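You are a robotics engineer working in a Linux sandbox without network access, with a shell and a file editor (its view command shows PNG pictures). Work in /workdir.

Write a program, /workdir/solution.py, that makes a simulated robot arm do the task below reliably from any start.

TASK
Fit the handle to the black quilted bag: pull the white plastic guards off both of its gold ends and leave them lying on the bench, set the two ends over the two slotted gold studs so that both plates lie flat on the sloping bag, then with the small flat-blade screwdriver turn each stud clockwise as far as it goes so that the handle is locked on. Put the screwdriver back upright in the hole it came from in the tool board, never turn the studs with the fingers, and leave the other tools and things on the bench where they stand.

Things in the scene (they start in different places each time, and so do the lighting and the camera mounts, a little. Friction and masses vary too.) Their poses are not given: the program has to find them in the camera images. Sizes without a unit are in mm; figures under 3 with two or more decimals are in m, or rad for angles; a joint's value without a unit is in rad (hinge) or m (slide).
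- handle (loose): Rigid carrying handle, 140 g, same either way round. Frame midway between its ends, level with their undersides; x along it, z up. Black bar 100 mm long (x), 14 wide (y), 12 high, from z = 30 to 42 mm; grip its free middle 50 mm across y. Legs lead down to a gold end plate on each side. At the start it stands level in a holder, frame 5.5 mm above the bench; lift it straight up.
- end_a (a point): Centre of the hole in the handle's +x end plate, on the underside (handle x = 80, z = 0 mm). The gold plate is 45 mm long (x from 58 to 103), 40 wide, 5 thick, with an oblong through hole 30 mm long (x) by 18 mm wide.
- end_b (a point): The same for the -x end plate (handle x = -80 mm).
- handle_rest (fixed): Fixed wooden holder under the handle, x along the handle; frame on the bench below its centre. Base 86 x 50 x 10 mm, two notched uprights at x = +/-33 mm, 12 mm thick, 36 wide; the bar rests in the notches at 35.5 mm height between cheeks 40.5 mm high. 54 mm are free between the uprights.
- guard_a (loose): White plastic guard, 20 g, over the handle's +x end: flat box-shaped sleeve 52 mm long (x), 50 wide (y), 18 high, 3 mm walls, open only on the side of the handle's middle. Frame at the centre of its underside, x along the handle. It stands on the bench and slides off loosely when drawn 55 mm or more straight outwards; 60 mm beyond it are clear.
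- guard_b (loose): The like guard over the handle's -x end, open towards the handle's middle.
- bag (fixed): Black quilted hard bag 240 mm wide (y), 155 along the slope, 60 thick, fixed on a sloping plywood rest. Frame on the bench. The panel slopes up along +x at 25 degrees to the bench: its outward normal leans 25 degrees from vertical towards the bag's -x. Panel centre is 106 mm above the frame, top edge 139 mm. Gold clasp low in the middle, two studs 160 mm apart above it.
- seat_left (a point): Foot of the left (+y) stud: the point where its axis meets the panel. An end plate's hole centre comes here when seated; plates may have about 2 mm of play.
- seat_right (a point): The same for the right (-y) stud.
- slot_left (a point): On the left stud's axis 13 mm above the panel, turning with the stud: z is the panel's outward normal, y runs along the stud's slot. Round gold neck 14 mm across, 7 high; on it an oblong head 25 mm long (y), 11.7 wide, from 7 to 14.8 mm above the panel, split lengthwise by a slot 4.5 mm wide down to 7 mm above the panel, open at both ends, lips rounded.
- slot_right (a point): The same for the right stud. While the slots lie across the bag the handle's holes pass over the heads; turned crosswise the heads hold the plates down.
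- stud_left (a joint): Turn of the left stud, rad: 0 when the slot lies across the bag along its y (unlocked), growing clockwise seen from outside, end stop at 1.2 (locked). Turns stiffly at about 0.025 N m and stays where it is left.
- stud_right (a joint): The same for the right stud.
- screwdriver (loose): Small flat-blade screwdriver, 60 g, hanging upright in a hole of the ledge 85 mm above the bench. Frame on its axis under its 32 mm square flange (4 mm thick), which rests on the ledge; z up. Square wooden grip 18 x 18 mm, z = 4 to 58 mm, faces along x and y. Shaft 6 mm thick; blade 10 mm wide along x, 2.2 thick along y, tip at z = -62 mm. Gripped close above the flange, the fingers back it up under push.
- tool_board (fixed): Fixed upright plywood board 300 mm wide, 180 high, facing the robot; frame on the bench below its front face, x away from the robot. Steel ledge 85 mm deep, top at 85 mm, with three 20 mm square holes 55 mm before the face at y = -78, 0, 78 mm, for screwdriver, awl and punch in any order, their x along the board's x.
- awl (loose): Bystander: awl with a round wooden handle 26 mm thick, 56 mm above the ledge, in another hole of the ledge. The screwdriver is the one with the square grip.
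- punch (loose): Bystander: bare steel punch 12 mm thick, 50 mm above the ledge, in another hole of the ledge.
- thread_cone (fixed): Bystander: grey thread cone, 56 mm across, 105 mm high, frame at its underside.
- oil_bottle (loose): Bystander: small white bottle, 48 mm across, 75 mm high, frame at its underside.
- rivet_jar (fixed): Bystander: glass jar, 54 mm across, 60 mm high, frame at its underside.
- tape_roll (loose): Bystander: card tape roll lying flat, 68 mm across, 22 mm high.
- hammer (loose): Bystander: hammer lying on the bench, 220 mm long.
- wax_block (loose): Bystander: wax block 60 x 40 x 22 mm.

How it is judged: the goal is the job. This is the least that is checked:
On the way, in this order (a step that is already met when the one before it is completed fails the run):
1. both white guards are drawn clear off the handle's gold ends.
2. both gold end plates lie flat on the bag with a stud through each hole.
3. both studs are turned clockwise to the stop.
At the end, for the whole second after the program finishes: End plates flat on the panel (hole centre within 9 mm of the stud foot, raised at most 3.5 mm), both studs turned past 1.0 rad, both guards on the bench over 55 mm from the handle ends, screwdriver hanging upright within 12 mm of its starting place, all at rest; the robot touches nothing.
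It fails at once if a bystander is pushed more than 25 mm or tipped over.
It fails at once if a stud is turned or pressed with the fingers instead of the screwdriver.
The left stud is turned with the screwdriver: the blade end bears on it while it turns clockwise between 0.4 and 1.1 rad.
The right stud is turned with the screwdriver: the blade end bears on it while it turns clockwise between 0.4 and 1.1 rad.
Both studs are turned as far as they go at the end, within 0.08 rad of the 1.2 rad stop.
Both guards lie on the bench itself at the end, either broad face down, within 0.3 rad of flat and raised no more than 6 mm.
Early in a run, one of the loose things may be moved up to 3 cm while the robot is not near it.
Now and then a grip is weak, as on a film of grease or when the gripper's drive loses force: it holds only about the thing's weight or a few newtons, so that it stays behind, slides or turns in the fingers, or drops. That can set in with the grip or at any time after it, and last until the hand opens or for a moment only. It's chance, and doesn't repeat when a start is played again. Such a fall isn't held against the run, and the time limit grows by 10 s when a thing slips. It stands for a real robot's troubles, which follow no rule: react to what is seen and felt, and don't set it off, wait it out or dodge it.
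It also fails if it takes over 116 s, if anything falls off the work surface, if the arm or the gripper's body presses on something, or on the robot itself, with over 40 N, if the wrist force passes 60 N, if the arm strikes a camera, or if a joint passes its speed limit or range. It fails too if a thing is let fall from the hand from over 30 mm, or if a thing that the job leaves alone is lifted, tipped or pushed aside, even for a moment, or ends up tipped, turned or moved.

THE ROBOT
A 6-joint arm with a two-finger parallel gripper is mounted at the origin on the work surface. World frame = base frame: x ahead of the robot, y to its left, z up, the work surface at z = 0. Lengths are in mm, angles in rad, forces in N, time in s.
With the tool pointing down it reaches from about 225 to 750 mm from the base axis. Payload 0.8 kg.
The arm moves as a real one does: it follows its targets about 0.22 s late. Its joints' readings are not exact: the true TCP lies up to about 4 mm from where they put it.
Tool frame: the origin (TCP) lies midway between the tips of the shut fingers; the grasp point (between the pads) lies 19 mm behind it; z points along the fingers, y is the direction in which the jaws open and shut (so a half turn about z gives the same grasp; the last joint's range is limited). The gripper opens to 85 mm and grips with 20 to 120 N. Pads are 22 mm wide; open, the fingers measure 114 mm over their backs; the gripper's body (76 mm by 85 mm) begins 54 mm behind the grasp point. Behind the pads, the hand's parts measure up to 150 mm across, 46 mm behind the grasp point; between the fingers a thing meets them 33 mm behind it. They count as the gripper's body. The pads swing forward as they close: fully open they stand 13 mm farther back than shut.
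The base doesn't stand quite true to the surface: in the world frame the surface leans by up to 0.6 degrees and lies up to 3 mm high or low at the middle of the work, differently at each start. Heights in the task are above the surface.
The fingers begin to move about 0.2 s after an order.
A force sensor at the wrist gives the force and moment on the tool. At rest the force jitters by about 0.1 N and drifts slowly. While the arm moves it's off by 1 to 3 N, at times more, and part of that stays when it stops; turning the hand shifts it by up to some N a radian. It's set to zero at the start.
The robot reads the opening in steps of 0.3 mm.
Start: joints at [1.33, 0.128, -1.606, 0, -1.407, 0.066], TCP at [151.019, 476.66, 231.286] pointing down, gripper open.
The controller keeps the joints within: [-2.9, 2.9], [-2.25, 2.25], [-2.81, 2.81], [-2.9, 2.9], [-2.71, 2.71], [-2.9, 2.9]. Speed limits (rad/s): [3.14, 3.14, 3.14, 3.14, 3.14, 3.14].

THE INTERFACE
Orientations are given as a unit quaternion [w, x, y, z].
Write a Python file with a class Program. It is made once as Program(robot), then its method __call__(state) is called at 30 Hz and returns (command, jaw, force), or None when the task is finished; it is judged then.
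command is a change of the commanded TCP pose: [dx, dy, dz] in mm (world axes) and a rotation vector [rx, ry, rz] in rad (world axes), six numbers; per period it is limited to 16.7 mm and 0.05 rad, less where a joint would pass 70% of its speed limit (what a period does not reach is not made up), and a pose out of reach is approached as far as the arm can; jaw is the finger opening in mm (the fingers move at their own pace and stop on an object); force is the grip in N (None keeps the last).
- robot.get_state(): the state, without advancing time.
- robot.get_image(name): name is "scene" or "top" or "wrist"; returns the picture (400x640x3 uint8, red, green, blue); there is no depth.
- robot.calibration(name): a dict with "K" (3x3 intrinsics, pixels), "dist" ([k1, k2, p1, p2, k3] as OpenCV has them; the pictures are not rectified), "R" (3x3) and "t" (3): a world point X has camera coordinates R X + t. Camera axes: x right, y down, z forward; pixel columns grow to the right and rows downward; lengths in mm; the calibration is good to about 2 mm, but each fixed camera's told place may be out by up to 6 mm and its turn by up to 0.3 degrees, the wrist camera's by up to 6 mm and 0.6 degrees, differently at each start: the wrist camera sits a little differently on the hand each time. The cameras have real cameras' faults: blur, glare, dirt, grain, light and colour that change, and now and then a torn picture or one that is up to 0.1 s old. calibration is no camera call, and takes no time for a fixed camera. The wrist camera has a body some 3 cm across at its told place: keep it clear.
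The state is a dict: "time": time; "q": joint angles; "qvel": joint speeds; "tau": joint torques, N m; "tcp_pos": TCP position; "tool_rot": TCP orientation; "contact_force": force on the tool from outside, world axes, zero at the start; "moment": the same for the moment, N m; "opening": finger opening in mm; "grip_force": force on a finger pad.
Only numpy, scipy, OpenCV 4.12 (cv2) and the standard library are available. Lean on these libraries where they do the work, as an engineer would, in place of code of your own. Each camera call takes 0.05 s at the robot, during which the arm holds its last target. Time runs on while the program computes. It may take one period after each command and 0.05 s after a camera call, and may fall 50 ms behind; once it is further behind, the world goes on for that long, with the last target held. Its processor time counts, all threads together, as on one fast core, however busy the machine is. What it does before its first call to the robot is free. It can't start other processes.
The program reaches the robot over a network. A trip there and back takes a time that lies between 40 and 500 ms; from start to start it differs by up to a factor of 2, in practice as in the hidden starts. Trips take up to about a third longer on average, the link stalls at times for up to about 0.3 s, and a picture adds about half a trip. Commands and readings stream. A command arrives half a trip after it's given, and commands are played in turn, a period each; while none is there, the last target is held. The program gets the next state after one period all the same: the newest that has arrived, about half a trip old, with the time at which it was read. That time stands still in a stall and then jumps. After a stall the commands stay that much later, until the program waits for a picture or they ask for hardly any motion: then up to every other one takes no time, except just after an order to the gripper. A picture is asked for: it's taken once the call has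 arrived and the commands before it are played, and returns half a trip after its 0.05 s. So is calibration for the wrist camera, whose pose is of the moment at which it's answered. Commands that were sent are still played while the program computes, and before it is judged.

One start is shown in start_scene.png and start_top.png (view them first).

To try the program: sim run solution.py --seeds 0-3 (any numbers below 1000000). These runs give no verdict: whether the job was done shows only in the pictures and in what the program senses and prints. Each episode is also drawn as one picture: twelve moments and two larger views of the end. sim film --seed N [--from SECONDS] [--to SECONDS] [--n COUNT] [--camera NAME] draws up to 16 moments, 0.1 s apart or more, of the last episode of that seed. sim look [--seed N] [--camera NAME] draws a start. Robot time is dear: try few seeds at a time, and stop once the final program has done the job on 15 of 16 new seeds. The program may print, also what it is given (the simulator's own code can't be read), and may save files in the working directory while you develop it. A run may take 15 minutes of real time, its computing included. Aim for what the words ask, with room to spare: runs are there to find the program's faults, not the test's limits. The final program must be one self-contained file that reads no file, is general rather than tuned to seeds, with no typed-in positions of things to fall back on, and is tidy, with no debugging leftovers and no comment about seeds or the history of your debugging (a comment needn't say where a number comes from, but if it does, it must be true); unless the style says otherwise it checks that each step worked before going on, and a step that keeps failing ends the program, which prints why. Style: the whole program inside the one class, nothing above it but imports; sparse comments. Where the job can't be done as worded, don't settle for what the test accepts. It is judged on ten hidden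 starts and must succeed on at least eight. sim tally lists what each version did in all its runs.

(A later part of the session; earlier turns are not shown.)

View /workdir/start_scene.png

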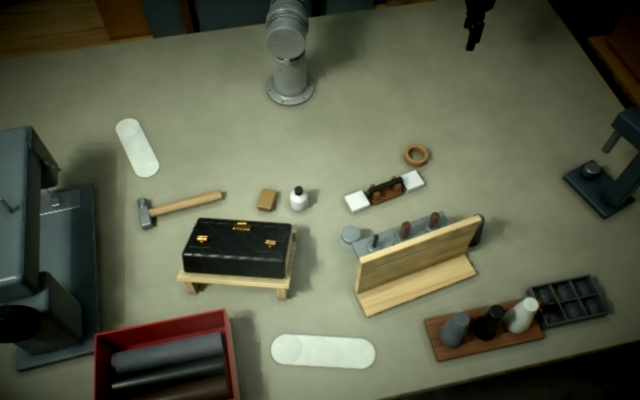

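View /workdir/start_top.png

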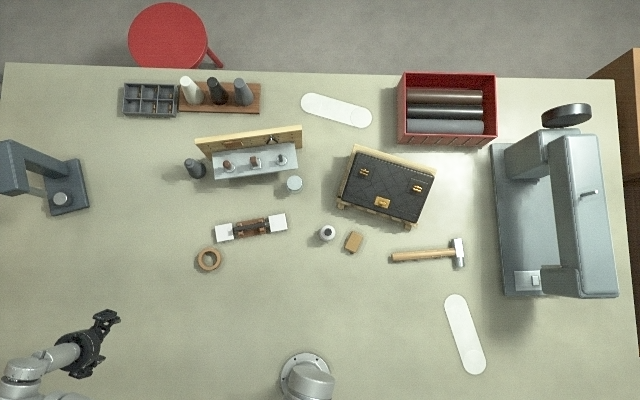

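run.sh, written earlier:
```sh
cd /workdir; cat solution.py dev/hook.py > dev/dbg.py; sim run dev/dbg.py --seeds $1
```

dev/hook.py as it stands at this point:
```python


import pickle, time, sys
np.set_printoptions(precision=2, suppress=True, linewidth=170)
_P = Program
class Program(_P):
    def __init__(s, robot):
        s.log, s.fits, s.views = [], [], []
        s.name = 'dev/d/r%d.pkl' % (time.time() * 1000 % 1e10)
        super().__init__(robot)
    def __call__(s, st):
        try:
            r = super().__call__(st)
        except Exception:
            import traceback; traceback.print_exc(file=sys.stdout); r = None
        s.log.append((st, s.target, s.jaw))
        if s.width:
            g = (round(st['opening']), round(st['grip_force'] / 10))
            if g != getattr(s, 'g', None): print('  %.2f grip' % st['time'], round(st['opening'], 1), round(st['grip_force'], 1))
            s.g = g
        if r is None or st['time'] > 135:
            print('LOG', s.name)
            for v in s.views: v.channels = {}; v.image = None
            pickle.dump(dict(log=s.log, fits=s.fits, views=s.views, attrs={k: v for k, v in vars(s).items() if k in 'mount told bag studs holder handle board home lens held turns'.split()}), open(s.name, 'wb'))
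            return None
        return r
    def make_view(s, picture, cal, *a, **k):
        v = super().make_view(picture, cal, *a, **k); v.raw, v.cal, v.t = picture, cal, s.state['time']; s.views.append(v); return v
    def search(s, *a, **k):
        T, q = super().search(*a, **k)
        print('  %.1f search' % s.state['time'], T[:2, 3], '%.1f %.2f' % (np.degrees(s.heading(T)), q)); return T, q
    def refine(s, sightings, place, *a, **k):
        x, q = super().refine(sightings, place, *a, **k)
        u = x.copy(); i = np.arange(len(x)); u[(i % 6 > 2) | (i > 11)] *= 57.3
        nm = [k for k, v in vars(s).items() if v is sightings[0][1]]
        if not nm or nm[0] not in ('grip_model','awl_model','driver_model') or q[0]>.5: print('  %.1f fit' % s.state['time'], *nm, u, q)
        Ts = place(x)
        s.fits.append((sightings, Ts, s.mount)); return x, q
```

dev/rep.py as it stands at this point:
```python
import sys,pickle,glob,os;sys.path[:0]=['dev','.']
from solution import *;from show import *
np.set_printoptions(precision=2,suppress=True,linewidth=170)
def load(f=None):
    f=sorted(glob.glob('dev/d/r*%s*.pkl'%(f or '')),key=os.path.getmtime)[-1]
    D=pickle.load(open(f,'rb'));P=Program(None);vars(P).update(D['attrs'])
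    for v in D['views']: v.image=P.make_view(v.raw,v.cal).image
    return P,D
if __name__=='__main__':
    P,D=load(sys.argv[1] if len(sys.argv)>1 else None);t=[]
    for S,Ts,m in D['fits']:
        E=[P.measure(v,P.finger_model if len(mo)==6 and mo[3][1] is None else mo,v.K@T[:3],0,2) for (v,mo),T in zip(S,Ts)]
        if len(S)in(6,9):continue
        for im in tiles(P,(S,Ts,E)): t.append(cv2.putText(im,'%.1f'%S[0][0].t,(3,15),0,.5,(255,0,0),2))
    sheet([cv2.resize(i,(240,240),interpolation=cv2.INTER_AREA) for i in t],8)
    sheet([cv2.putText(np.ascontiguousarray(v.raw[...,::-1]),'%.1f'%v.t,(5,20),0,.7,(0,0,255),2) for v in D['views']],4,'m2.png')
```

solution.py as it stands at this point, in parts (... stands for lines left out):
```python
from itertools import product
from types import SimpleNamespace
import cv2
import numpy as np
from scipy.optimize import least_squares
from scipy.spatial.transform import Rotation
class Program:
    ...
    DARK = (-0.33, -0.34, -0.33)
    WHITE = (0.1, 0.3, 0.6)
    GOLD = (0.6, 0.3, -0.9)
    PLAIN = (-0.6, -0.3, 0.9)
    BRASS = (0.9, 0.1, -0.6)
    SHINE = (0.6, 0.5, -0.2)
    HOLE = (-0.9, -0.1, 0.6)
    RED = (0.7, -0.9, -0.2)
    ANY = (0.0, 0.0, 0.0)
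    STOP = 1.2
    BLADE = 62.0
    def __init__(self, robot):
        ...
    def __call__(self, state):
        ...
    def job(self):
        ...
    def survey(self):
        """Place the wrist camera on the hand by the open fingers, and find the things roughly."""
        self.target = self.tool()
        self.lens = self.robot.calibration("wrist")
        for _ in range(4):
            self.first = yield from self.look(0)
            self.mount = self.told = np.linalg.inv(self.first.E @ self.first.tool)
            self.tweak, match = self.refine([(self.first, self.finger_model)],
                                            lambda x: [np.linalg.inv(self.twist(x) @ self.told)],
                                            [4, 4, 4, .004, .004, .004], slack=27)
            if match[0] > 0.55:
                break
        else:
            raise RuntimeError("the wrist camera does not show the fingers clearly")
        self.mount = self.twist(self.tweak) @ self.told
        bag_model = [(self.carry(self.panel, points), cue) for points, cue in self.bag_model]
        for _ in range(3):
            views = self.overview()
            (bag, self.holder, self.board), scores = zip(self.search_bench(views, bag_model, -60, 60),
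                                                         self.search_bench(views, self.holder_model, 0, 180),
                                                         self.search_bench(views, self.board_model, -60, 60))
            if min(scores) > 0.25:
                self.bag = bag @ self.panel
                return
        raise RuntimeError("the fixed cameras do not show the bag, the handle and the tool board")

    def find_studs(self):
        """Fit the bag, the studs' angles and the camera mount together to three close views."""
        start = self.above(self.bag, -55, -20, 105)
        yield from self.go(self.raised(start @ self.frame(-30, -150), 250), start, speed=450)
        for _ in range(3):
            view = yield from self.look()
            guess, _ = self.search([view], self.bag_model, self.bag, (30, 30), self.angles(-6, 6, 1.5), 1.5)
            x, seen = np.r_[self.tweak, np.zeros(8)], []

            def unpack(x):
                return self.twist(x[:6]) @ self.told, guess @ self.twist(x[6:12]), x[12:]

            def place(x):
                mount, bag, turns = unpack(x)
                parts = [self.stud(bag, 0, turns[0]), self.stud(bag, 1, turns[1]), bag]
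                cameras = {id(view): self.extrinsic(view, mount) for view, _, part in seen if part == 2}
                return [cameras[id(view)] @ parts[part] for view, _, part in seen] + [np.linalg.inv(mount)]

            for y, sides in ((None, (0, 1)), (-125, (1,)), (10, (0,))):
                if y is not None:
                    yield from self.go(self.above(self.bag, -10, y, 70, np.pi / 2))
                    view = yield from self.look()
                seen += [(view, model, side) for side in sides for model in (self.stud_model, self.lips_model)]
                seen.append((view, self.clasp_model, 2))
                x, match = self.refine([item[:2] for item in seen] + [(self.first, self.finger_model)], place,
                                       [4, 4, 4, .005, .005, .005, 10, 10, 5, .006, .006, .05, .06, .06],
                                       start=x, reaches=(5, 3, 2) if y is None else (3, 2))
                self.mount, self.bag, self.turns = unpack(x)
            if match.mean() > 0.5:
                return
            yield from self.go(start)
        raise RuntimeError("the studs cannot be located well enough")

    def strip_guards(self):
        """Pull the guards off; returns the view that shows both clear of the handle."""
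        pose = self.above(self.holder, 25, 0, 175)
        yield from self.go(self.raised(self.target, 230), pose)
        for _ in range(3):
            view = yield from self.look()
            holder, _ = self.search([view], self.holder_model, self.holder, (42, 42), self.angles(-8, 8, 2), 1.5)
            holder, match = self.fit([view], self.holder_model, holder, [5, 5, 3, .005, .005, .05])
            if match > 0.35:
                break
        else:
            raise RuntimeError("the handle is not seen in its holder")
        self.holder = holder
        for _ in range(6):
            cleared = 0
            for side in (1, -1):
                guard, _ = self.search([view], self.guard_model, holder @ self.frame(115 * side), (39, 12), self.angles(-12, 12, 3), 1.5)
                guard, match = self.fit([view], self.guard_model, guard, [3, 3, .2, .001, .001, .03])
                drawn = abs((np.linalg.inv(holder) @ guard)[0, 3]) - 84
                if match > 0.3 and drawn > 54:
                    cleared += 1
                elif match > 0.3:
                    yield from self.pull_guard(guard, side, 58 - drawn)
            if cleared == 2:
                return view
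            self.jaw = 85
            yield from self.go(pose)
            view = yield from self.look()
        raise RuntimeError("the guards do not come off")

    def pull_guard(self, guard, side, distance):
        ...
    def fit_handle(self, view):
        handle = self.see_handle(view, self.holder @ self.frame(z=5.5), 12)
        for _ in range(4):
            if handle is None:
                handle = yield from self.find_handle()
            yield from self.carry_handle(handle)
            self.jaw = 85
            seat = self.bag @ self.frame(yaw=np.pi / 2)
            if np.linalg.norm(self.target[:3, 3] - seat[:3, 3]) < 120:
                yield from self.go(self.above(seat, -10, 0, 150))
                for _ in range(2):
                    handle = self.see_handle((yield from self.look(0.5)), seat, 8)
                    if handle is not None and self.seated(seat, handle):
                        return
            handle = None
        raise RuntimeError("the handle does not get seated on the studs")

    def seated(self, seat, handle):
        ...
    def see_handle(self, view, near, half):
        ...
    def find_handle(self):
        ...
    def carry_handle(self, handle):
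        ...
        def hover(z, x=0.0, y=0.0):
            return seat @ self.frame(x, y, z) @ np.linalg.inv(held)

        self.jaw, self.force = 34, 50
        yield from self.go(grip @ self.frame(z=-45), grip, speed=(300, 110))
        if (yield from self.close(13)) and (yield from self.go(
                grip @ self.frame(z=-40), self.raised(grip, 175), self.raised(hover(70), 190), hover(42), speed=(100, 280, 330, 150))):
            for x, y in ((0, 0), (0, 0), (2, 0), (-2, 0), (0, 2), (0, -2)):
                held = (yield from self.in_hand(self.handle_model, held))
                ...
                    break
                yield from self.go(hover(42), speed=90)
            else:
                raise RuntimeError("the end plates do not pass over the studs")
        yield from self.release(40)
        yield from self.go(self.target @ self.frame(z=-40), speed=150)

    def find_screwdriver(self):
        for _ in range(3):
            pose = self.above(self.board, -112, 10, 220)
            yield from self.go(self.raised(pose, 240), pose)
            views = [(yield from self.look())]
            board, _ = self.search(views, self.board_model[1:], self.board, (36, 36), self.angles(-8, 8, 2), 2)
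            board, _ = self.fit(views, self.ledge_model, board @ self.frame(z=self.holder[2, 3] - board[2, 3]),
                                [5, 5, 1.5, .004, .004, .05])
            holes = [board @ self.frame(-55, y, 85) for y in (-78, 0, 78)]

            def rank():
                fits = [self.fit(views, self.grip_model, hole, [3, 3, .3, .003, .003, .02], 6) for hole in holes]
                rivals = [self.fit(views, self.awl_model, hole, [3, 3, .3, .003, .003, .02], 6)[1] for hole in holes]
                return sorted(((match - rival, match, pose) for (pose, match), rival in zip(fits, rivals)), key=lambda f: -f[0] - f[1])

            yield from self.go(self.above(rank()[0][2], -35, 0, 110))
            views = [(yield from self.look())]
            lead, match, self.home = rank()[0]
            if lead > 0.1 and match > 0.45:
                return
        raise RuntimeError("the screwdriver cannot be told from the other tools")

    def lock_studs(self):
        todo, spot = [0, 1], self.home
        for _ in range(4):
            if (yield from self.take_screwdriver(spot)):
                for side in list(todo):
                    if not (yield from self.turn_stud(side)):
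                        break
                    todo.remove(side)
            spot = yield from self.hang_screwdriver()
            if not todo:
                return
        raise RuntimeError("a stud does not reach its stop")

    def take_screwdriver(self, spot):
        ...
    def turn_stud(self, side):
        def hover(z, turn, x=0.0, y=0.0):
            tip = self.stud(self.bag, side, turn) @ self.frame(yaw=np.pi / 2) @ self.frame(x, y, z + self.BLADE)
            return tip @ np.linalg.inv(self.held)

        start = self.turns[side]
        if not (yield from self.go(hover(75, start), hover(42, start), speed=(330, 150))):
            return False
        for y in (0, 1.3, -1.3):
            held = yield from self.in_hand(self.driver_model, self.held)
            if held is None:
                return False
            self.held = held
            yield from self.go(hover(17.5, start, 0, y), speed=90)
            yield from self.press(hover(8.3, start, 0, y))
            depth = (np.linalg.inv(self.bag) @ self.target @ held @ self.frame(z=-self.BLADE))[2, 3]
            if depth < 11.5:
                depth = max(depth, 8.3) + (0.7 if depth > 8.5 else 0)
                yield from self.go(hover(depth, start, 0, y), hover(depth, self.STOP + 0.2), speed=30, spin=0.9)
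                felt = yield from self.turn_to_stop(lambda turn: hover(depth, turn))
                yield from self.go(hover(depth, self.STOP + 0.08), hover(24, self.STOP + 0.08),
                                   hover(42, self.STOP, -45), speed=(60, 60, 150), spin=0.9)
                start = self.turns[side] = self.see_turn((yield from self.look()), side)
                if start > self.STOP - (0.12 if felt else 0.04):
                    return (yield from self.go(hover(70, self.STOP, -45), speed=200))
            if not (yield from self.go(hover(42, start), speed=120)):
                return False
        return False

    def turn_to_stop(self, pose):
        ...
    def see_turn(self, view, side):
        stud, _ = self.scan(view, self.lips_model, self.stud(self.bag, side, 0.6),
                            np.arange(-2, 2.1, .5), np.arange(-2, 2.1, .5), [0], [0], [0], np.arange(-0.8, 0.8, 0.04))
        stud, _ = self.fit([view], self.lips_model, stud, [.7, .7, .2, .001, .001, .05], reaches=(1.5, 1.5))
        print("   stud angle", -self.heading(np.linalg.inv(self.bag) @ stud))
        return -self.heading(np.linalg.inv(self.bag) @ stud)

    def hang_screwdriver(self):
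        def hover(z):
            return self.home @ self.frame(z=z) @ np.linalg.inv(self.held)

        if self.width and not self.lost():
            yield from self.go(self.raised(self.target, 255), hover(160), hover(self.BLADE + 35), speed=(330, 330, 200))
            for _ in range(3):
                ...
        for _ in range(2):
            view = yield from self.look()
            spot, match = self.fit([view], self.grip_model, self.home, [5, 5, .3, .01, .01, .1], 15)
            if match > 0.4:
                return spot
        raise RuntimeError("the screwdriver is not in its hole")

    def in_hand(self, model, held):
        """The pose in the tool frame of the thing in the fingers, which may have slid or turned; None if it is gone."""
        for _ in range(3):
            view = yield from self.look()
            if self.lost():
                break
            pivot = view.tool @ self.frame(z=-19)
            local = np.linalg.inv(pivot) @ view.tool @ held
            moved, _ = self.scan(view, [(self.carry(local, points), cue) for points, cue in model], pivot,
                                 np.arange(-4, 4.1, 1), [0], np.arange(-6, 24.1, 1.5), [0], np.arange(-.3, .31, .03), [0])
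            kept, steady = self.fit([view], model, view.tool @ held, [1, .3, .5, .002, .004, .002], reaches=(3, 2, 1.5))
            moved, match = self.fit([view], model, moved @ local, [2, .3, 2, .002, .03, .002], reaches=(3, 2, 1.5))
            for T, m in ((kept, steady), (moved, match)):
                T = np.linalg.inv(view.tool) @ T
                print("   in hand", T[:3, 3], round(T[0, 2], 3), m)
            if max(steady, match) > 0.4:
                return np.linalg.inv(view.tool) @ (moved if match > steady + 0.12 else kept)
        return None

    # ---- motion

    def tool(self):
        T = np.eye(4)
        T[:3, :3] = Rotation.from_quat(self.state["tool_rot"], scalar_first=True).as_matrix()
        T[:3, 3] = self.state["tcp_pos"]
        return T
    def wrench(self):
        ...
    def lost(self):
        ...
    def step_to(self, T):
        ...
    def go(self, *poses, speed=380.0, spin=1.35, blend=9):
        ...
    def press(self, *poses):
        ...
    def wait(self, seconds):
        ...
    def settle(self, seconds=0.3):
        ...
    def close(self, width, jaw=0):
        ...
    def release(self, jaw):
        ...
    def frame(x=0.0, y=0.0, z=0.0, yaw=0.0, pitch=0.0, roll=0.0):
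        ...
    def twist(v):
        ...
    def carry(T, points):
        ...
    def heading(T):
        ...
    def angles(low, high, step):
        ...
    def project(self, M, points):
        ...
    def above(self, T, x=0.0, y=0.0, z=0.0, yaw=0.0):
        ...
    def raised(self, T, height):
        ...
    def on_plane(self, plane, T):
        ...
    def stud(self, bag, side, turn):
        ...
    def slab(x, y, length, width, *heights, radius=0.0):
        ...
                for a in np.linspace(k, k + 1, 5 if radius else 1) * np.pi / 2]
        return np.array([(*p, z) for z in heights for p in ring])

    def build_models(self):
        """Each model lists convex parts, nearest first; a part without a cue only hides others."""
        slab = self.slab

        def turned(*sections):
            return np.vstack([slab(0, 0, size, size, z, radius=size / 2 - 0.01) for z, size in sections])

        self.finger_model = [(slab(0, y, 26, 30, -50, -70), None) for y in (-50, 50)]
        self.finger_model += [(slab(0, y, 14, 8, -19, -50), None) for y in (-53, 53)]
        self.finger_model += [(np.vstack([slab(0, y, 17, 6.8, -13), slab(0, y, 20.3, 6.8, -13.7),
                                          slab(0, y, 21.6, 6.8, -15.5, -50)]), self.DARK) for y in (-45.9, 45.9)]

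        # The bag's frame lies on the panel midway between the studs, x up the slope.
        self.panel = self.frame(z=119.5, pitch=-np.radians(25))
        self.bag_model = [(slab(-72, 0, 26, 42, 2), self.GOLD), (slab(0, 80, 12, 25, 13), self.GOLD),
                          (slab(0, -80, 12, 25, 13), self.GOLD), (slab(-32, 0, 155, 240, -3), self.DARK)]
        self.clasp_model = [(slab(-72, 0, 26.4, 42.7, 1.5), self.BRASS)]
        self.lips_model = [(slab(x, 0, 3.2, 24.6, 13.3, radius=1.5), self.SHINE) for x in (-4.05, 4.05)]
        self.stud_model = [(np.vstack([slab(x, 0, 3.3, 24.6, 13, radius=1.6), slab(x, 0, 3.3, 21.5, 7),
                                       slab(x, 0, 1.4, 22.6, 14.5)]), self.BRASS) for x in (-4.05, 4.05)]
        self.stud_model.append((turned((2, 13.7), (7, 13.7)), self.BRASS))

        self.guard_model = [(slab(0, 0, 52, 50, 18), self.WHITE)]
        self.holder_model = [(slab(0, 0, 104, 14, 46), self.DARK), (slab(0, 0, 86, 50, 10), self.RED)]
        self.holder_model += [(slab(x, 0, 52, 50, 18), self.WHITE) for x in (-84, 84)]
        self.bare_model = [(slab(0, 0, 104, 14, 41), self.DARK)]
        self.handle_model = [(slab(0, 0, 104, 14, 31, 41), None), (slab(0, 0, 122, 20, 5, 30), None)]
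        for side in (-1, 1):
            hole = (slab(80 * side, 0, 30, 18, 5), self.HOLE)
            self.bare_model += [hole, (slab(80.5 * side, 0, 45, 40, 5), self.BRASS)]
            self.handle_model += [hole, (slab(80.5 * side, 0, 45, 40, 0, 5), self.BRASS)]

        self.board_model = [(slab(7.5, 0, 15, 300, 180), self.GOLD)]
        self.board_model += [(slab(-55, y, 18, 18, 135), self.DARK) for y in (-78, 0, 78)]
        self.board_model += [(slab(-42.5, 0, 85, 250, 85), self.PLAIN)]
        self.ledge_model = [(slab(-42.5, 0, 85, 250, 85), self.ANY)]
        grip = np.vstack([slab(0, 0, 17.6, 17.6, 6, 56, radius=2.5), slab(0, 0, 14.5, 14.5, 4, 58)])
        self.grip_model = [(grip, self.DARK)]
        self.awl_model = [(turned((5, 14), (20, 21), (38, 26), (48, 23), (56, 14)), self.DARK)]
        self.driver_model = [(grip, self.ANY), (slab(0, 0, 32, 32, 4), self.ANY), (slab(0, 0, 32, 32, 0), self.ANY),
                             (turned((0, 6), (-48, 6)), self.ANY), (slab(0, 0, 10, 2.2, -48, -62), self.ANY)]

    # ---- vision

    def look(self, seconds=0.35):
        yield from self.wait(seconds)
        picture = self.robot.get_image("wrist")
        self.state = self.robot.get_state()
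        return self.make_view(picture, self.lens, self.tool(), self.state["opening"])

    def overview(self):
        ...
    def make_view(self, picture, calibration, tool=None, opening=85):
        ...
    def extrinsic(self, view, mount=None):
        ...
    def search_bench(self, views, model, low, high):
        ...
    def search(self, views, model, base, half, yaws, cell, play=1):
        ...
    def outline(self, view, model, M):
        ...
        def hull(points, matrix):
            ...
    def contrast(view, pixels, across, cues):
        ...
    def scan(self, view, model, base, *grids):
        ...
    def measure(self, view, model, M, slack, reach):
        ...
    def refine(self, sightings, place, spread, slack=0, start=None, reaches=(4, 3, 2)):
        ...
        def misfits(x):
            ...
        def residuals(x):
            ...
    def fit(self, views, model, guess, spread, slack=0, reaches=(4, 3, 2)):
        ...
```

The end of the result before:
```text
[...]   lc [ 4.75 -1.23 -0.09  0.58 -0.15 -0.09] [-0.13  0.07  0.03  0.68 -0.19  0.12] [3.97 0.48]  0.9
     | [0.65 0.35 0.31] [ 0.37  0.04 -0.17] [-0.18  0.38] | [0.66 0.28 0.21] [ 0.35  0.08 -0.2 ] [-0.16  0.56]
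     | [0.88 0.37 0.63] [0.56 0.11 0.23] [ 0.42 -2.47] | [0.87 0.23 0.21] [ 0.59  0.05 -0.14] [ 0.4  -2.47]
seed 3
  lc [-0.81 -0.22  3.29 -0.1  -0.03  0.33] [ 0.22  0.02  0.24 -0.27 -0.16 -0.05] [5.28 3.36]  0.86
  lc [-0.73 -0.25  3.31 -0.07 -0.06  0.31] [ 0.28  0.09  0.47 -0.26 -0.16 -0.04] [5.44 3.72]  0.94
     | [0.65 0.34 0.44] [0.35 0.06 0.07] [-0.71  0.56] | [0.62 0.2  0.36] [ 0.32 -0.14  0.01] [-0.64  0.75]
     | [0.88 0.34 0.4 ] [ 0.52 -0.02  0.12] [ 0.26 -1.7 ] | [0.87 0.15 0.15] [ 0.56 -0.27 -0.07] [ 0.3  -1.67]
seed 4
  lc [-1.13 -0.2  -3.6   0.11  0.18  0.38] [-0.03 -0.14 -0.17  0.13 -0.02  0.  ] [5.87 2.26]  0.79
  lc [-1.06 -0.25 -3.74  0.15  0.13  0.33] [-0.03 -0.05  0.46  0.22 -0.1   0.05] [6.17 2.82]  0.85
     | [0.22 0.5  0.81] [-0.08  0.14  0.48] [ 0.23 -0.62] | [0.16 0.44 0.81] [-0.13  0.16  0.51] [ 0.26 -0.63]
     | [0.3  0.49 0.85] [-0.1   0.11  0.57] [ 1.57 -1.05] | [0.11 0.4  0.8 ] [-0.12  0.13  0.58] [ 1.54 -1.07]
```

```bash
cd /workdir; cat > dev/t9.py <<'E'
from rep import *
P,D=load('297142');L=D['log']
T=np.array([l[0]['time'] for l in L]);X=np.array([l[0]['tcp_pos'] for l in L])
for v in D['views'][3:]:
    i=np.searchsorted(T,v.t-1e-6);tg=L[i-1][1]
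    print('%.2f'%v.t,'err',v.tool[:3,3]-tg[:3,3],Rotation.from_matrix(v.tool[:3,:3]@tg[:3,:3].T).as_rotvec()*57.3,' prev %.2f'%(T[i-1]-v.t),X[i-1]-tg[:3,3],' next',[('%.2f'%(T[j]-v.t),(X[j]-v.tool[:3,3]).round(1).tolist()) for j in (i+1,i+4)])
for k,l in enumerate(L):
    if 36.8<T[k]<38.7: print('%.3f'%T[k],l[0]['tcp_pos'],l[1][:3,3],l[0]['qvel'])
E
python3 dev/t9.py
```

```text
5.39 err [0.52 1.01 0.64] [-0.01 -0.04  0.03]  prev -0.52 [11.08 33.7  14.53]  next [('0.17', [-0.2, -0.4, -0.3]), ('0.27', [-0.3, -0.7, -0.5])]
7.79 err [-0.06  0.02 -0.12] [ 0.02 -0.02 -0.04]  prev -0.53 [-0.32  9.94  0.04]  next [('0.08', [0.0, -0.1, 0.1]), ('0.23', [0.0, -0.2, 0.1])]
9.32 err [-0.36 -0.96 -0.17] [ 0.01 -0.01 -0.08]  prev -0.50 [-10.36 -22.96   0.59]  next [('0.15', [0.2, 0.4, -0.0]), ('0.27', [0.3, 0.6, 0.0])]
11.87 err [ 0.62 -1.66  0.84] [-0.01 -0.11 -0.08]  prev -0.41 [ 10.3  -35.44   5.82]  next [('0.09', [-0.1, 0.5, -0.2]), ('0.20', [-0.3, 0.9, -0.4])]
22.07 err [-0.12 -0.91 -0.26] [-0.    0.01 -0.05]  prev -0.49 [ -6.17 -32.97 -23.49]  next [('0.12', [0.1, 0.3, 0.3]), ('0.23', [0.2, 0.6, 0.3])]
27.78 err [-0.09  0.92  0.84] [-0.   -0.    0.07]  prev -0.43 [-9.85 13.4  16.96]  next [('0.25', [0.2, -0.6, -0.5]), ('0.37', [0.1, -0.8, -0.6])]
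34.70 err [-0.01 -0.24 -0.39] [-0.    0.01  0.03]  prev -0.51 [ 2.48  0.01 -4.22]  next [('0.07', [0.0, -0.0, 0.1]), ('0.16', [0.0, -0.0, 0.3])]
36.77 err [-0.03 -0.67  0.84] [-0.02 -0.05 -0.01]  prev -0.46 [ -0.49 -15.59  11.59]  next [('0.14', [-0.0, 0.4, -0.4]), ('0.23', [-0.0, 0.6, -0.5])]
38.21 err [-0.23  0.97  0.48] [ 0.01 -0.03  0.07]  prev -0.62 [-18.02  49.3   15.02]  next [('0.19', [0.1, -0.5, -0.2]), ('0.28', [0.1, -0.7, -0.3])]
43.80 err [0.13 0.31 0.63] [-0.01 -0.03  0.02]  prev -0.43 [-3.21  3.01  9.73]  next [('0.24', [-0.1, -0.2, -0.4]), ('0.33', [-0.1, -0.3, -0.5])]
52.32 err [ 0.38  0.05 -0.23] [ 0.01  0.01 -0.01]  prev -0.45 [ 9.13 -0.82  0.39]  next [('0.07', [-0.1, -0.0, 0.0]), ('0.18', [-0.2, 0.0, 0.1])]
54.98 err [0.07 0.21 0.55] [-0.01 -0.03  0.02]  prev -0.49 [-3.45  4.11  9.59]  next [('0.17', [-0.0, -0.2, -0.3]), ('0.26', [-0.0, -0.2, -0.3])]
67.57 err [ 0.17  0.02 -0.17] [ 0.01  0.01 -0.02]  prev -0.51 [ 9.92 -1.08  0.47]  next [('0.06', [-0.0, 0.0, 0.0]), ('0.16', [-0.1, 0.0, 0.1])]
69.05 err [-0.21 -0.05  0.06] [ 0.01 -0.02 -0.05]  prev -0.47 [-6.55 -0.31 -2.47]  next [('0.18', [0.2, 0.0, 0.0]), ('0.28', [0.2, 0.0, -0.0])]
80.71 err [ 0.34 -0.01 -0.27] [ 0.01  0.02 -0.  ]  prev -0.50 [13.   -0.93  0.06]  next [('0.17', [-0.1, 0.0, 0.1]), ('0.30', [-0.2, 0.0, 0.1])]
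83.91 err [ 0.17 -0.25  1.  ] [-0.01 -0.06 -0.02]  prev -0.42 [-0.51 -1.73 14.04]  next [('0.00', [0.0, 0.0, 0.0]), ('0.15', [-0.1, 0.2, -0.5])]
Traceback (most recent call last):
  File "/workdir/dev/t9.py", line 6, in <module>
    print('%.2f'%v.t,'err',v.tool[:3,3]-tg[:3,3],Rotation.from_matrix(v.tool[:3,:3]@tg[:3,:3].T).as_rotvec()*57.3,' prev %.2f'%(T[i-1]-v.t),X[i-1]-tg[:3,3],' next',[('%.2f'%(T[j]-v.t),(X[j]-v.tool[:3,3]).round(1).tolist()) for j in (i+1,i+4)])
                                                                                                                                                                              ~^^^
IndexError: index 2123 is out of bounds for axis 0 with size 2122
```

```bash
cd /workdir; python3 - <<'E'
s=open('solution.py').read()
def rep(a,b,n=1):
    global s
    assert s.count(a)>=1,a
    s=s.replace(a,b)
def cut(a,b,new):
    global s
    i=s.index(a);j=s.index(b,i);s=s[:i]+new+s[j:]
rep("def look(self, seconds=0.35)","def look(self, seconds=0.7)")
rep("(yield from self.look(0.5))","(yield from self.look())")
rep("""                seen += [(view, model, side) for side in sides for model in (self.stud_model, self.lips_model)]
                seen.append((view, self.clasp_model, 2))
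""","""                seen += [(view, self.stud_model, side) for side in sides] + [(view, self.clasp_model, 2)]
""")
cut("        self.lips_model = [","\n        self.guard_model","""        self.stud_model = [(slab(x, 0, 2.8, 24.2, 13.5, radius=1.3), self.SHINE) for x in (-4.05, 4.05)]
""")
rep("self.lips_model","self.stud_model")
cut("        grip = np.vstack","        self.driver_model","""        self.top_model = [(slab(0, 0, 17.4, 17.4, 57.5, radius=2), self.WOOD)]
        grip = np.vstack([slab(0, 0, 17.6, 17.6, 6, 56, radius=2.5), slab(0, 0, 14.5, 14.5, 4, 58)])
""")
cut("        def turned(","        self.finger_model","")
rep("(turned((0, 6), (-48, 6)), self.ANY)","(slab(0, 0, 6, 6, 0, -48, radius=2.9), self.ANY)")
rep("    ANY =","    WOOD = (0.5, -0.6, -0.6)\n    ANY =")
cut("    def find_screwdriver","    def lock_studs",'''    def find_screwdriver(self):
        """The screwdriver is the tool whose top is a square."""
        for _ in range(2):
            pose = self.above(self.board, -100, -15, 220)
            yield from self.go(self.raised(pose, 240), pose)
            view = yield from self.look()
            board, _ = self.search([view], self.board_model[1:], self.board, (36, 36), self.angles(-8, 8, 2), 2)
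            board, _ = self.fit([view], self.ledge_model, board @ self.frame(z=self.holder[2, 3] - board[2, 3]),
                                [5, 5, 1.5, .004, .004, .05])
            tops = [self.see_top(view, board @ self.frame(-55, y, 85), 7) for y in (-78, 0, 78)]
            for top, _ in sorted(tops, key=lambda top: -top[1])[:2]:
                yield from self.go(self.above(top, -35, 0, 110))
                self.home, match = self.see_top((yield from self.look()), top, 5)
                print("   top", (np.linalg.inv(top) @ self.home)[:3, 3])
                if match > 0.6:
                    return
        raise RuntimeError("the screwdriver cannot be told from the other tools")

    def see_top(self, view, near, half, turn=0.0):
        shifts = np.arange(-half, half + 0.1, 0.7)
        guess, _ = self.scan(view, self.top_model, near, shifts, shifts, [0], [0], [0], np.arange(-turn, turn + 0.01, 0.1))
        return self.fit([view], self.top_model, guess, [1, 1, .3, .001, .001, .01 + turn / 4], reaches=(2, 1.5))

''')
rep("""            view = yield from self.look()
            spot, match = self.fit([view], self.grip_model, self.home, [5, 5, .3, .01, .01, .1], 15)
            if match > 0.4:""","""            spot, match = self.see_top((yield from self.look()), self.home, 8, 0.3)
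            if match > 0.5:""")
cut("    def in_hand","    # ---- motion",'''    def in_hand(self, model, held, doubt):
        """Where a held thing sits in the tool frame, after any sliding or pivoting; None if it is gone."""
        for _ in range(3):
            view = yield from self.look(0.35)
            if self.lost():
                break
            pivot = view.tool @ self.frame(z=-19)
            local = self.frame(z=19) @ held
            parts = [(self.carry(local, points), cue) for points, cue in model]
            kept, steady = self.fit([view], parts, pivot, [doubt, .3, doubt, .002, .003, .002], reaches=(3, 2, 1.5))
            moved, _ = self.scan(view, parts, pivot, [-1, 0, 1], [0], np.arange(-6, 26, 1), [0], np.arange(-.4, .41, .02), [0])
            moved, match = self.fit([view], parts, moved, [.5, .3, 1, .002, .02, .002], reaches=(2, 1.5))
            for T, m in ((kept, steady), (moved, match)):
                T = np.linalg.inv(view.tool) @ T @ local
                print("   in hand", T[:3, 3], round(T[0, 2], 3), m)
            if max(steady, match) > 0.4:
                return np.linalg.inv(view.tool) @ (moved if match > steady + 0.18 else kept) @ local
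        return None

''')
rep("(yield from self.in_hand(self.handle_model, held))","yield from self.in_hand(self.handle_model, held, 1.0)")
rep("self.in_hand(self.driver_model, self.held)","self.in_hand(self.driver_model, self.held, 0.2)")
rep("""            yield from self.press(hover(8.3, start, 0, y))
""","""            yield from self.press(hover(6, start, 0, y), hover(3.5, start, 0, y))
""")
rep("""                depth = max(depth, 8.3) + (0.7 if depth > 8.5 else 0)
""","""                print("   depth", depth)
                depth += 1
""")
rep("self.fit([view], self.stud_model, stud, [.7, .7, .2, .001, .001, .05], reaches=(1.5, 1.5))","self.fit([view], self.stud_model, stud, [.7, .7, .2, .001, .001, .05], reaches=(2, 1.5))")
open('solution.py','w').write(s)
s=open('dev/hook.py').read()
s=s.replace("if not nm or nm[0] not in ('grip_model','awl_model','driver_model') or q[0]>.5: print","if nm and nm[0] not in ('guard_model',): print").replace("print('  %.1f search'","q<.45 and print('  %.1f search'")
open('dev/hook.py','w').write(s)
E
sed -i 's/if len(S)in(6,9)/if len(S)in(4,6)/' dev/rep.py; sh dev/run.sh 1,3,18,28
```

```text
seed 1: ran (81.86 s, 1.72 s of it while the program computed)
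  peaks (forces smoothed over 0.04 s; joint_speed as a share of its limit): {'wrist_N': 16.12, 'joint_speed': 0.61}
  printed:
      0.6 fit finger_model [ 2.04  4.03  2.16 -0.18  0.04  0.19] [0.94]
      5.3 fit stud_model [ 2.08  4.05  2.1  -0.19  0.12  0.24  0.73  1.94 -1.67 -0.08  0.08 -0.01  3.88  4.91] [0.85 0.91 0.86 0.94]
      8.1 fit stud_model [ 2.1   4.    2.2  -0.06  0.19  0.2   0.83  2.28 -1.97 -0.11  0.09  0.06  3.88  4.83] [0.86 0.91 0.81 0.94 0.27 0.94]
      10.0 fit stud_model [ 2.04  3.95  2.28  0.1   0.08  0.29  0.96  3.15 -0.47  0.17 -0.18 -0.12  3.99  4.85] [0.91 0.92 0.79 0.9  0.72 0.89 0.94 0.85]
      12.8 fit holder_model [ 0.43  0.19  0.95  0.07 -0.   -0.34] [0.68]
      23.4 fit handle_model [-0.19 -0.19 -1.03 -0.    0.32  0.03] [0.79]
      25.29 grip 13.1 52.4
       in hand [ 0.68  0.11 17.28] 0.0 0.94917953
       in hand [ 0.74  0.16 18.76] -0.017 0.9306409
       contact 14.174334113240624
      36.9 fit handle_model [-0.56  1.41 -0.7   0.    0.45  0.  ] [0.8]
      39.4 fit ledge_model [ 0.81  0.93 -0.92  0.03 -0.   -0.08] [0.65]
      39.4 fit top_model [-0.   -0.31  0.01  0.   -0.   -0.01] [0.67]
      39.4 fit top_model [-0.35  0.32  0.02 -0.   -0.   -0.  ] [0.35]
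      39.4 fit top_model [-0.16  0.24  0.01 -0.   -0.    0.01] [0.3]
      41.0 fit top_model [ 0.32 -0.04 -0.06  0.    0.   -0.01] [0.81]
       top [ 0.22 -1.54 -0.06]
      42.97 grip 17.5 51.6
       in hand [ 0.24 -0.19  9.11] -0.001 0.67199117
       in hand [-0.78  0.02 11.88] -0.006 0.7272323
       contact 16.006518814511857
       depth 5.7232906674950215
       turn 0.42 [-1.56 -0.85  1.23  0.21 -0.39 -0.11] -0.012928816202927185 17.52
      57.0 fit stud_model [-0.1  -0.54 -0.    0.   -0.   -0.71] [0.9]
       stud angle 1.2123508362238264
       in hand [ 0.4  -0.37  9.17] -0.002 0.55919194
       in hand [-0.09 -0.24  9.92] 0.016 0.6651521
       contact 4.312978977450353
       depth 6.901597675435909
       turn 0.42 [-1.63 -1.19  1.34  0.29 -0.43 -0.11] -0.035417031350149446 17.52
      68.9 fit stud_model [-0.11 -0.68 -0.    0.    0.   -1.62] [0.91]
       stud angle 1.1881851428708607
       in hand [ 0.26 -0.31  9.2 ] -0.0 0.65150213
       in hand [-0.48 -0.12 10.16] 0.026 0.6698766
       contact 3.302741504285676
      80.3 fit top_model [ 0.33 -0.01 -0.03 -0.    0.    0.23] [0.8]
    Handle fitted and locked, screwdriver back in its hole.
    LOG dev/d/r9218661317.pkl
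seed 3: ran (74.86 s, 1.64 s of it while the program computed)
  peaks (forces smoothed over 0.04 s; joint_speed as a share of its limit): {'wrist_N': 14.79, 'joint_speed': 0.63}
  printed:
      0.3 fit finger_model [-0.73 -0.19  3.34 -0.22  0.04  0.29] [0.79]
      4.5 fit stud_model [-0.69 -0.17  3.3  -0.21  0.05  0.36  0.29 -0.41 -0.39 -0.08  0.   -0.44  5.33  3.96] [0.96 0.97 0.95 0.78]
      7.0 fit stud_model [-0.65 -0.33  3.37  0.02  0.12  0.17  0.48  0.59  0.07 -0.22 -0.08 -0.2   5.29  3.81] [0.98 0.97 0.94 0.96 0.96 0.78]
      8.6 fit stud_model [-0.67 -0.33  3.48 -0.03  0.12  0.13  0.44  0.51 -0.09 -0.21 -0.08 -0.16  5.25  3.87] [0.99 0.97 0.94 0.97 0.96 0.95 0.96 0.76]
      11.4 fit holder_model [-1.66 -0.7  -2.11 -0.09 -0.08 -0.65] [0.71]
      21.6 fit handle_model [-1.53 -0.22 -0.71 -0.01  0.06 -0.05] [0.85]
      23.52 grip 13.1 52.9
       in hand [ 0.7   0.25 17.25] 0.0 0.9466438
       in hand [ 0.73  0.3  18.15] -0.01 0.95190346
       contact 5.795078765193836
      33.8 fit handle_model [-0.54 -0.08  0.39  0.    0.45  0.07] [0.84]
      36.2 fit ledge_model [1.04 1.88 2.55 0.05 0.04 0.5 ] [0.7]
      36.2 fit top_model [-0.01 -0.05 -0.02  0.   -0.   -0.02] [0.7]
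      36.2 fit top_model [ 0.12 -0.5   0.    0.    0.   -0.01] [0.36]
      36.2 fit top_model [-0.74  0.46  0.04 -0.   -0.    0.01] [0.36]
      37.7 fit top_model [-0.25 -0.34 -0.07  0.   -0.    0.02] [0.87]
       top [ 0.35 -1.14 -0.07]
      39.62 grip 17.5 49.8
       in hand [0.23 0.19 9.06] -0.001 0.584173
       in hand [ 0.72 -0.04 11.73] -0.023 0.73986566
       contact 10.858440500468706
       depth 7.131405612869614
       turn 0.42 [-4.28 -5.78 -7.9   1.64 -1.4  -0.13] -0.050624978966423956 17.52
      51.6 fit stud_model [ 0.   -0.19 -0.    0.   -0.   -1.53] [0.93]
       stud angle 1.1866736925554058
       in hand [0.26 0.05 9.05] -0.002 0.60398585
       in hand [-0.94  0.35 11.91] 0.001 0.6935847
       contact 14.408174526256484
       depth 7.738141339130493
       turn 0.42 [ -4.26  -4.97 -10.56   1.44  -1.32  -0.14] -0.0490764650771675 17.52
      62.7 fit stud_model [ 0.26 -0.03 -0.01  0.    0.   -1.49] [0.91]
       stud angle 1.185930250630357
       in hand [ 0.92 -0.13  9.3 ] -0.004 0.7384973
       in hand [ 0.5  -0.11 11.01] -0.01 0.7966779
       contact 3.2423557884432563
      73.4 fit top_model [ 0.36  0.05 -0.07  0.    0.    0.37] [0.88]
    Handle fitted and locked, screwdriver back in its hole.
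    LOG dev/d/r9218661315.pkl
seed 18: ran (81.83 s, 1.64 s of it while the program computed)
  peaks (forces smoothed over 0.04 s; joint_speed as a share of its limit): {'wrist_N': 21.86, 'joint_speed': 0.56}
  printed:
      0.5 fit finger_model [ 5.05 -2.42  1.97 -0.02 -0.   -0.01] [0.54]
      0.8 fit finger_model [ 4.88 -2.25  2.24 -0.03  0.01 -0.01] [0.54]
      1.1 fit finger_model [ 4.93 -2.32  2.15 -0.03  0.01 -0.01] [0.56]
      1.1 search [684. 148.] -4.0 0.35
      5.5 fit stud_model [ 3.15 -0.87  4.87 -0.16  0.01  0.06 -3.32 -1.49  2.62  0.06 -0.05 -0.66  2.28  4.18] [0.72 0.87 0.66 0.81]
      8.1 fit stud_model [ 3.15 -1.06  5.12  0.23 -0.04 -0.13 -3.26 -0.11  2.82 -0.09 -0.05 -0.36  2.22  4.68] [0.72 0.91 0.66 0.57 0.7  0.84]
      9.8 fit stud_model [ 3.24 -1.08  5.08  0.31  0.08 -0.02 -2.93 -0.03  3.21  0.1  -0.08 -0.5   2.78  4.83] [0.73 0.89 0.68 0.82 0.81 0.84 0.47 0.77]
      12.5 fit holder_model [-0.19  0.58  2.76 -0.02 -0.05 -0.28] [0.64]
      27.9 fit handle_model [-0.5  -0.21 -0.3  -0.01  0.17 -0.02] [0.84]
      29.78 grip 13.1 52.4
       in hand [ 0.57  0.28 17.53] -0.0 0.89740545
       in hand [ 0.53  0.24 15.98] 0.018 0.8780369
       contact 11.564930998931796
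      40.0 fit handle_model [ 0.48 -0.21  0.9  -0.01 -0.65 -0.03] [0.78]
      42.3 fit ledge_model [ 0.34  0.04  1.87 -0.    0.04 -1.09] [0.49]
      42.3 fit top_model [ 0.38  0.13 -0.01 -0.    0.    0.  ] [0.22]
      42.3 fit top_model [-0.27  0.22 -0.02 -0.   -0.   -0.04] [0.67]
      42.3 fit top_model [-0.09  0.39  0.02 -0.   -0.    0.04] [0.23]
      43.7 fit top_model [ 0.26  0.13 -0.04 -0.    0.   -0.04] [0.7]
       top [ 0.16  0.03 -0.04]
      45.65 grip 17.5 50.1
       in hand [ 0.15 -0.19  9.13] -0.0 0.5212719
       in hand [-0.61 -0.11 11.16] -0.015 0.5790088
       contact 21.25836664563833
       depth 9.027375323143978
       turn 0.42 [ 0.21 -0.39  2.07  0.09 -0.35 -0.1 ] -0.006803156913416582 17.52
      57.9 fit stud_model [-0.    0.18 -0.01 -0.    0.   -0.84] [0.65]
       stud angle 1.2146976937120955
       in hand [ 0.18 -0.23  9.16] -0.0 0.458585
       in hand [-0.43 -0.16 10.64] -0.017 0.44797736
       contact 8.967769088489364
       depth 6.953874646018626
       turn 0.42 [ 1.25  0.16  2.08 -0.18 -0.15 -0.09] -0.020734101754519466 17.52
      69.3 fit stud_model [ 0.   -0.05 -0.    0.    0.   -2.32] [0.7]
       stud angle 1.2004979078359976
       in hand [-0.14 -0.19  9.  ] 0.001 0.546631
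       in hand [-0.06 -0.18  8.35] 0.006 0.5524849
       contact 4.89524149420024
      80.3 fit top_model [-0.05  0.29 -0.04 -0.   -0.   -0.63] [0.73]
    Handle fitted and locked, screwdriver back in its hole.
    LOG dev/d/r9218661415.pkl
seed 28: ran (78.71 s, 1.74 s of it while the program computed)
  peaks (forces smoothed over 0.04 s; joint_speed as a share of its limit): {'wrist_N': 10.58, 'joint_speed': 0.55}
  printed:
      0.6 fit finger_model [-2.56  2.57 -1.61 -0.01  0.01  0.02] [0.85]
      5.4 fit stud_model [-2.53  2.58 -1.62 -0.03  0.11  0.02 -1.01 -0.52  1.25  0.04  0.14  0.1   3.9   5.57] [0.89 0.95 0.73 0.83]
      8.2 fit stud_model [-2.73  2.67 -1.47 -0.12 -0.21  0.14 -1.77 -0.92  0.76  0.1   0.29 -0.04  3.89  5.62] [0.9  0.92 0.73 0.47 0.39 0.85]
      10.0 fit stud_model [-2.88  2.54 -1.47  0.15 -0.53  0.02 -2.38  0.75  1.17  0.26  0.32  0.04  4.12  5.56] [0.87 0.9  0.73 0.45 0.69 0.9  0.73 0.87]
      12.8 fit holder_model [ 0.82  1.16  3.7  -0.04  0.03 -0.58] [0.54]
      23.2 fit handle_model [-0.3  -0.49 -0.38 -0.01  0.18  0.02] [0.72]
      25.03 grip 13.1 52.8
       in hand [ 0.26  0.15 17.9 ] 0.001 0.8382713
       in hand [ 0.26  0.14 16.32] 0.023 0.84698063
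       contact 4.511948057686501
      35.7 search [ 639.27 -206.55] 62.1 0.36
      35.7 fit handle_model [ 0.1   1.    1.   -0.02 -0.22  0.08] [0.7]
      38.0 search [679.13 119.8 ] 6.0 0.45
      38.0 fit ledge_model [ 2.16 -0.04  1.33 -0.02  0.01  1.47] [0.66]
      38.0 fit top_model [-0.12  0.04 -0.   -0.   -0.   -0.03] [0.21]
      38.0 fit top_model [ 0.3   0.03 -0.03  0.    0.   -0.01] [0.8]
      38.0 fit top_model [-0.76  0.46  0.02 -0.   -0.    0.  ] [0.31]
      39.6 fit top_model [-0.3   0.01 -0.03  0.   -0.   -0.02] [0.69]
       top [ 0.3  -0.09 -0.03]
      41.46 grip 17.5 49.9
       in hand [0.02 0.06 9.  ] 0.0 0.6140022
       in hand [ 4.07 -0.05  3.67] -0.18 0.457666
       contact 9.741529341666347
       depth 8.052142145206702
       turn 0.42 [-1.62 -2.07  2.28  0.61 -0.55 -0.1 ] -0.016406877891717214 17.52
      54.2 fit stud_model [-0.18 -0.49 -0.    0.   -0.   -1.07] [0.72]
       stud angle 1.2187229104083435
       in hand [ 0.26 -0.08  9.16] 0.0 0.5523114
       in hand [3.1  0.15 6.41] -0.143 0.4504838
       contact 9.584091171549497
       depth 7.806443699208387
       turn 0.42 [-1.7  -2.18  1.68  0.57 -0.61 -0.11] -0.02275000911914852 17.52
      66.0 fit stud_model [ 0.   -0.52  0.    0.    0.   -0.82] [0.78]
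       stud angle 1.2143689319459925
       in hand [ 0.28 -0.03  9.26] 0.002 0.59112406
       in hand [ 0.57 -0.12  7.99] 0.022 0.5251895
       contact 3.5933480444954276
      77.2 fit top_model [-0.01 -0.09 -0.04  0.   -0.    0.16] [0.7]
    Handle fitted and locked, screwdriver back in its hole.
    LOG dev/d/r9218661644.pkl
seed 1 drawn, picture: /workdir/pics/film_12_1.png
seed 3 drawn, picture: /workdir/pics/film_12_3.png
seed 18 drawn, picture: /workdir/pics/film_12_18.png
seed 28 drawn, picture: /workdir/pics/film_12_28.png
4 run
```

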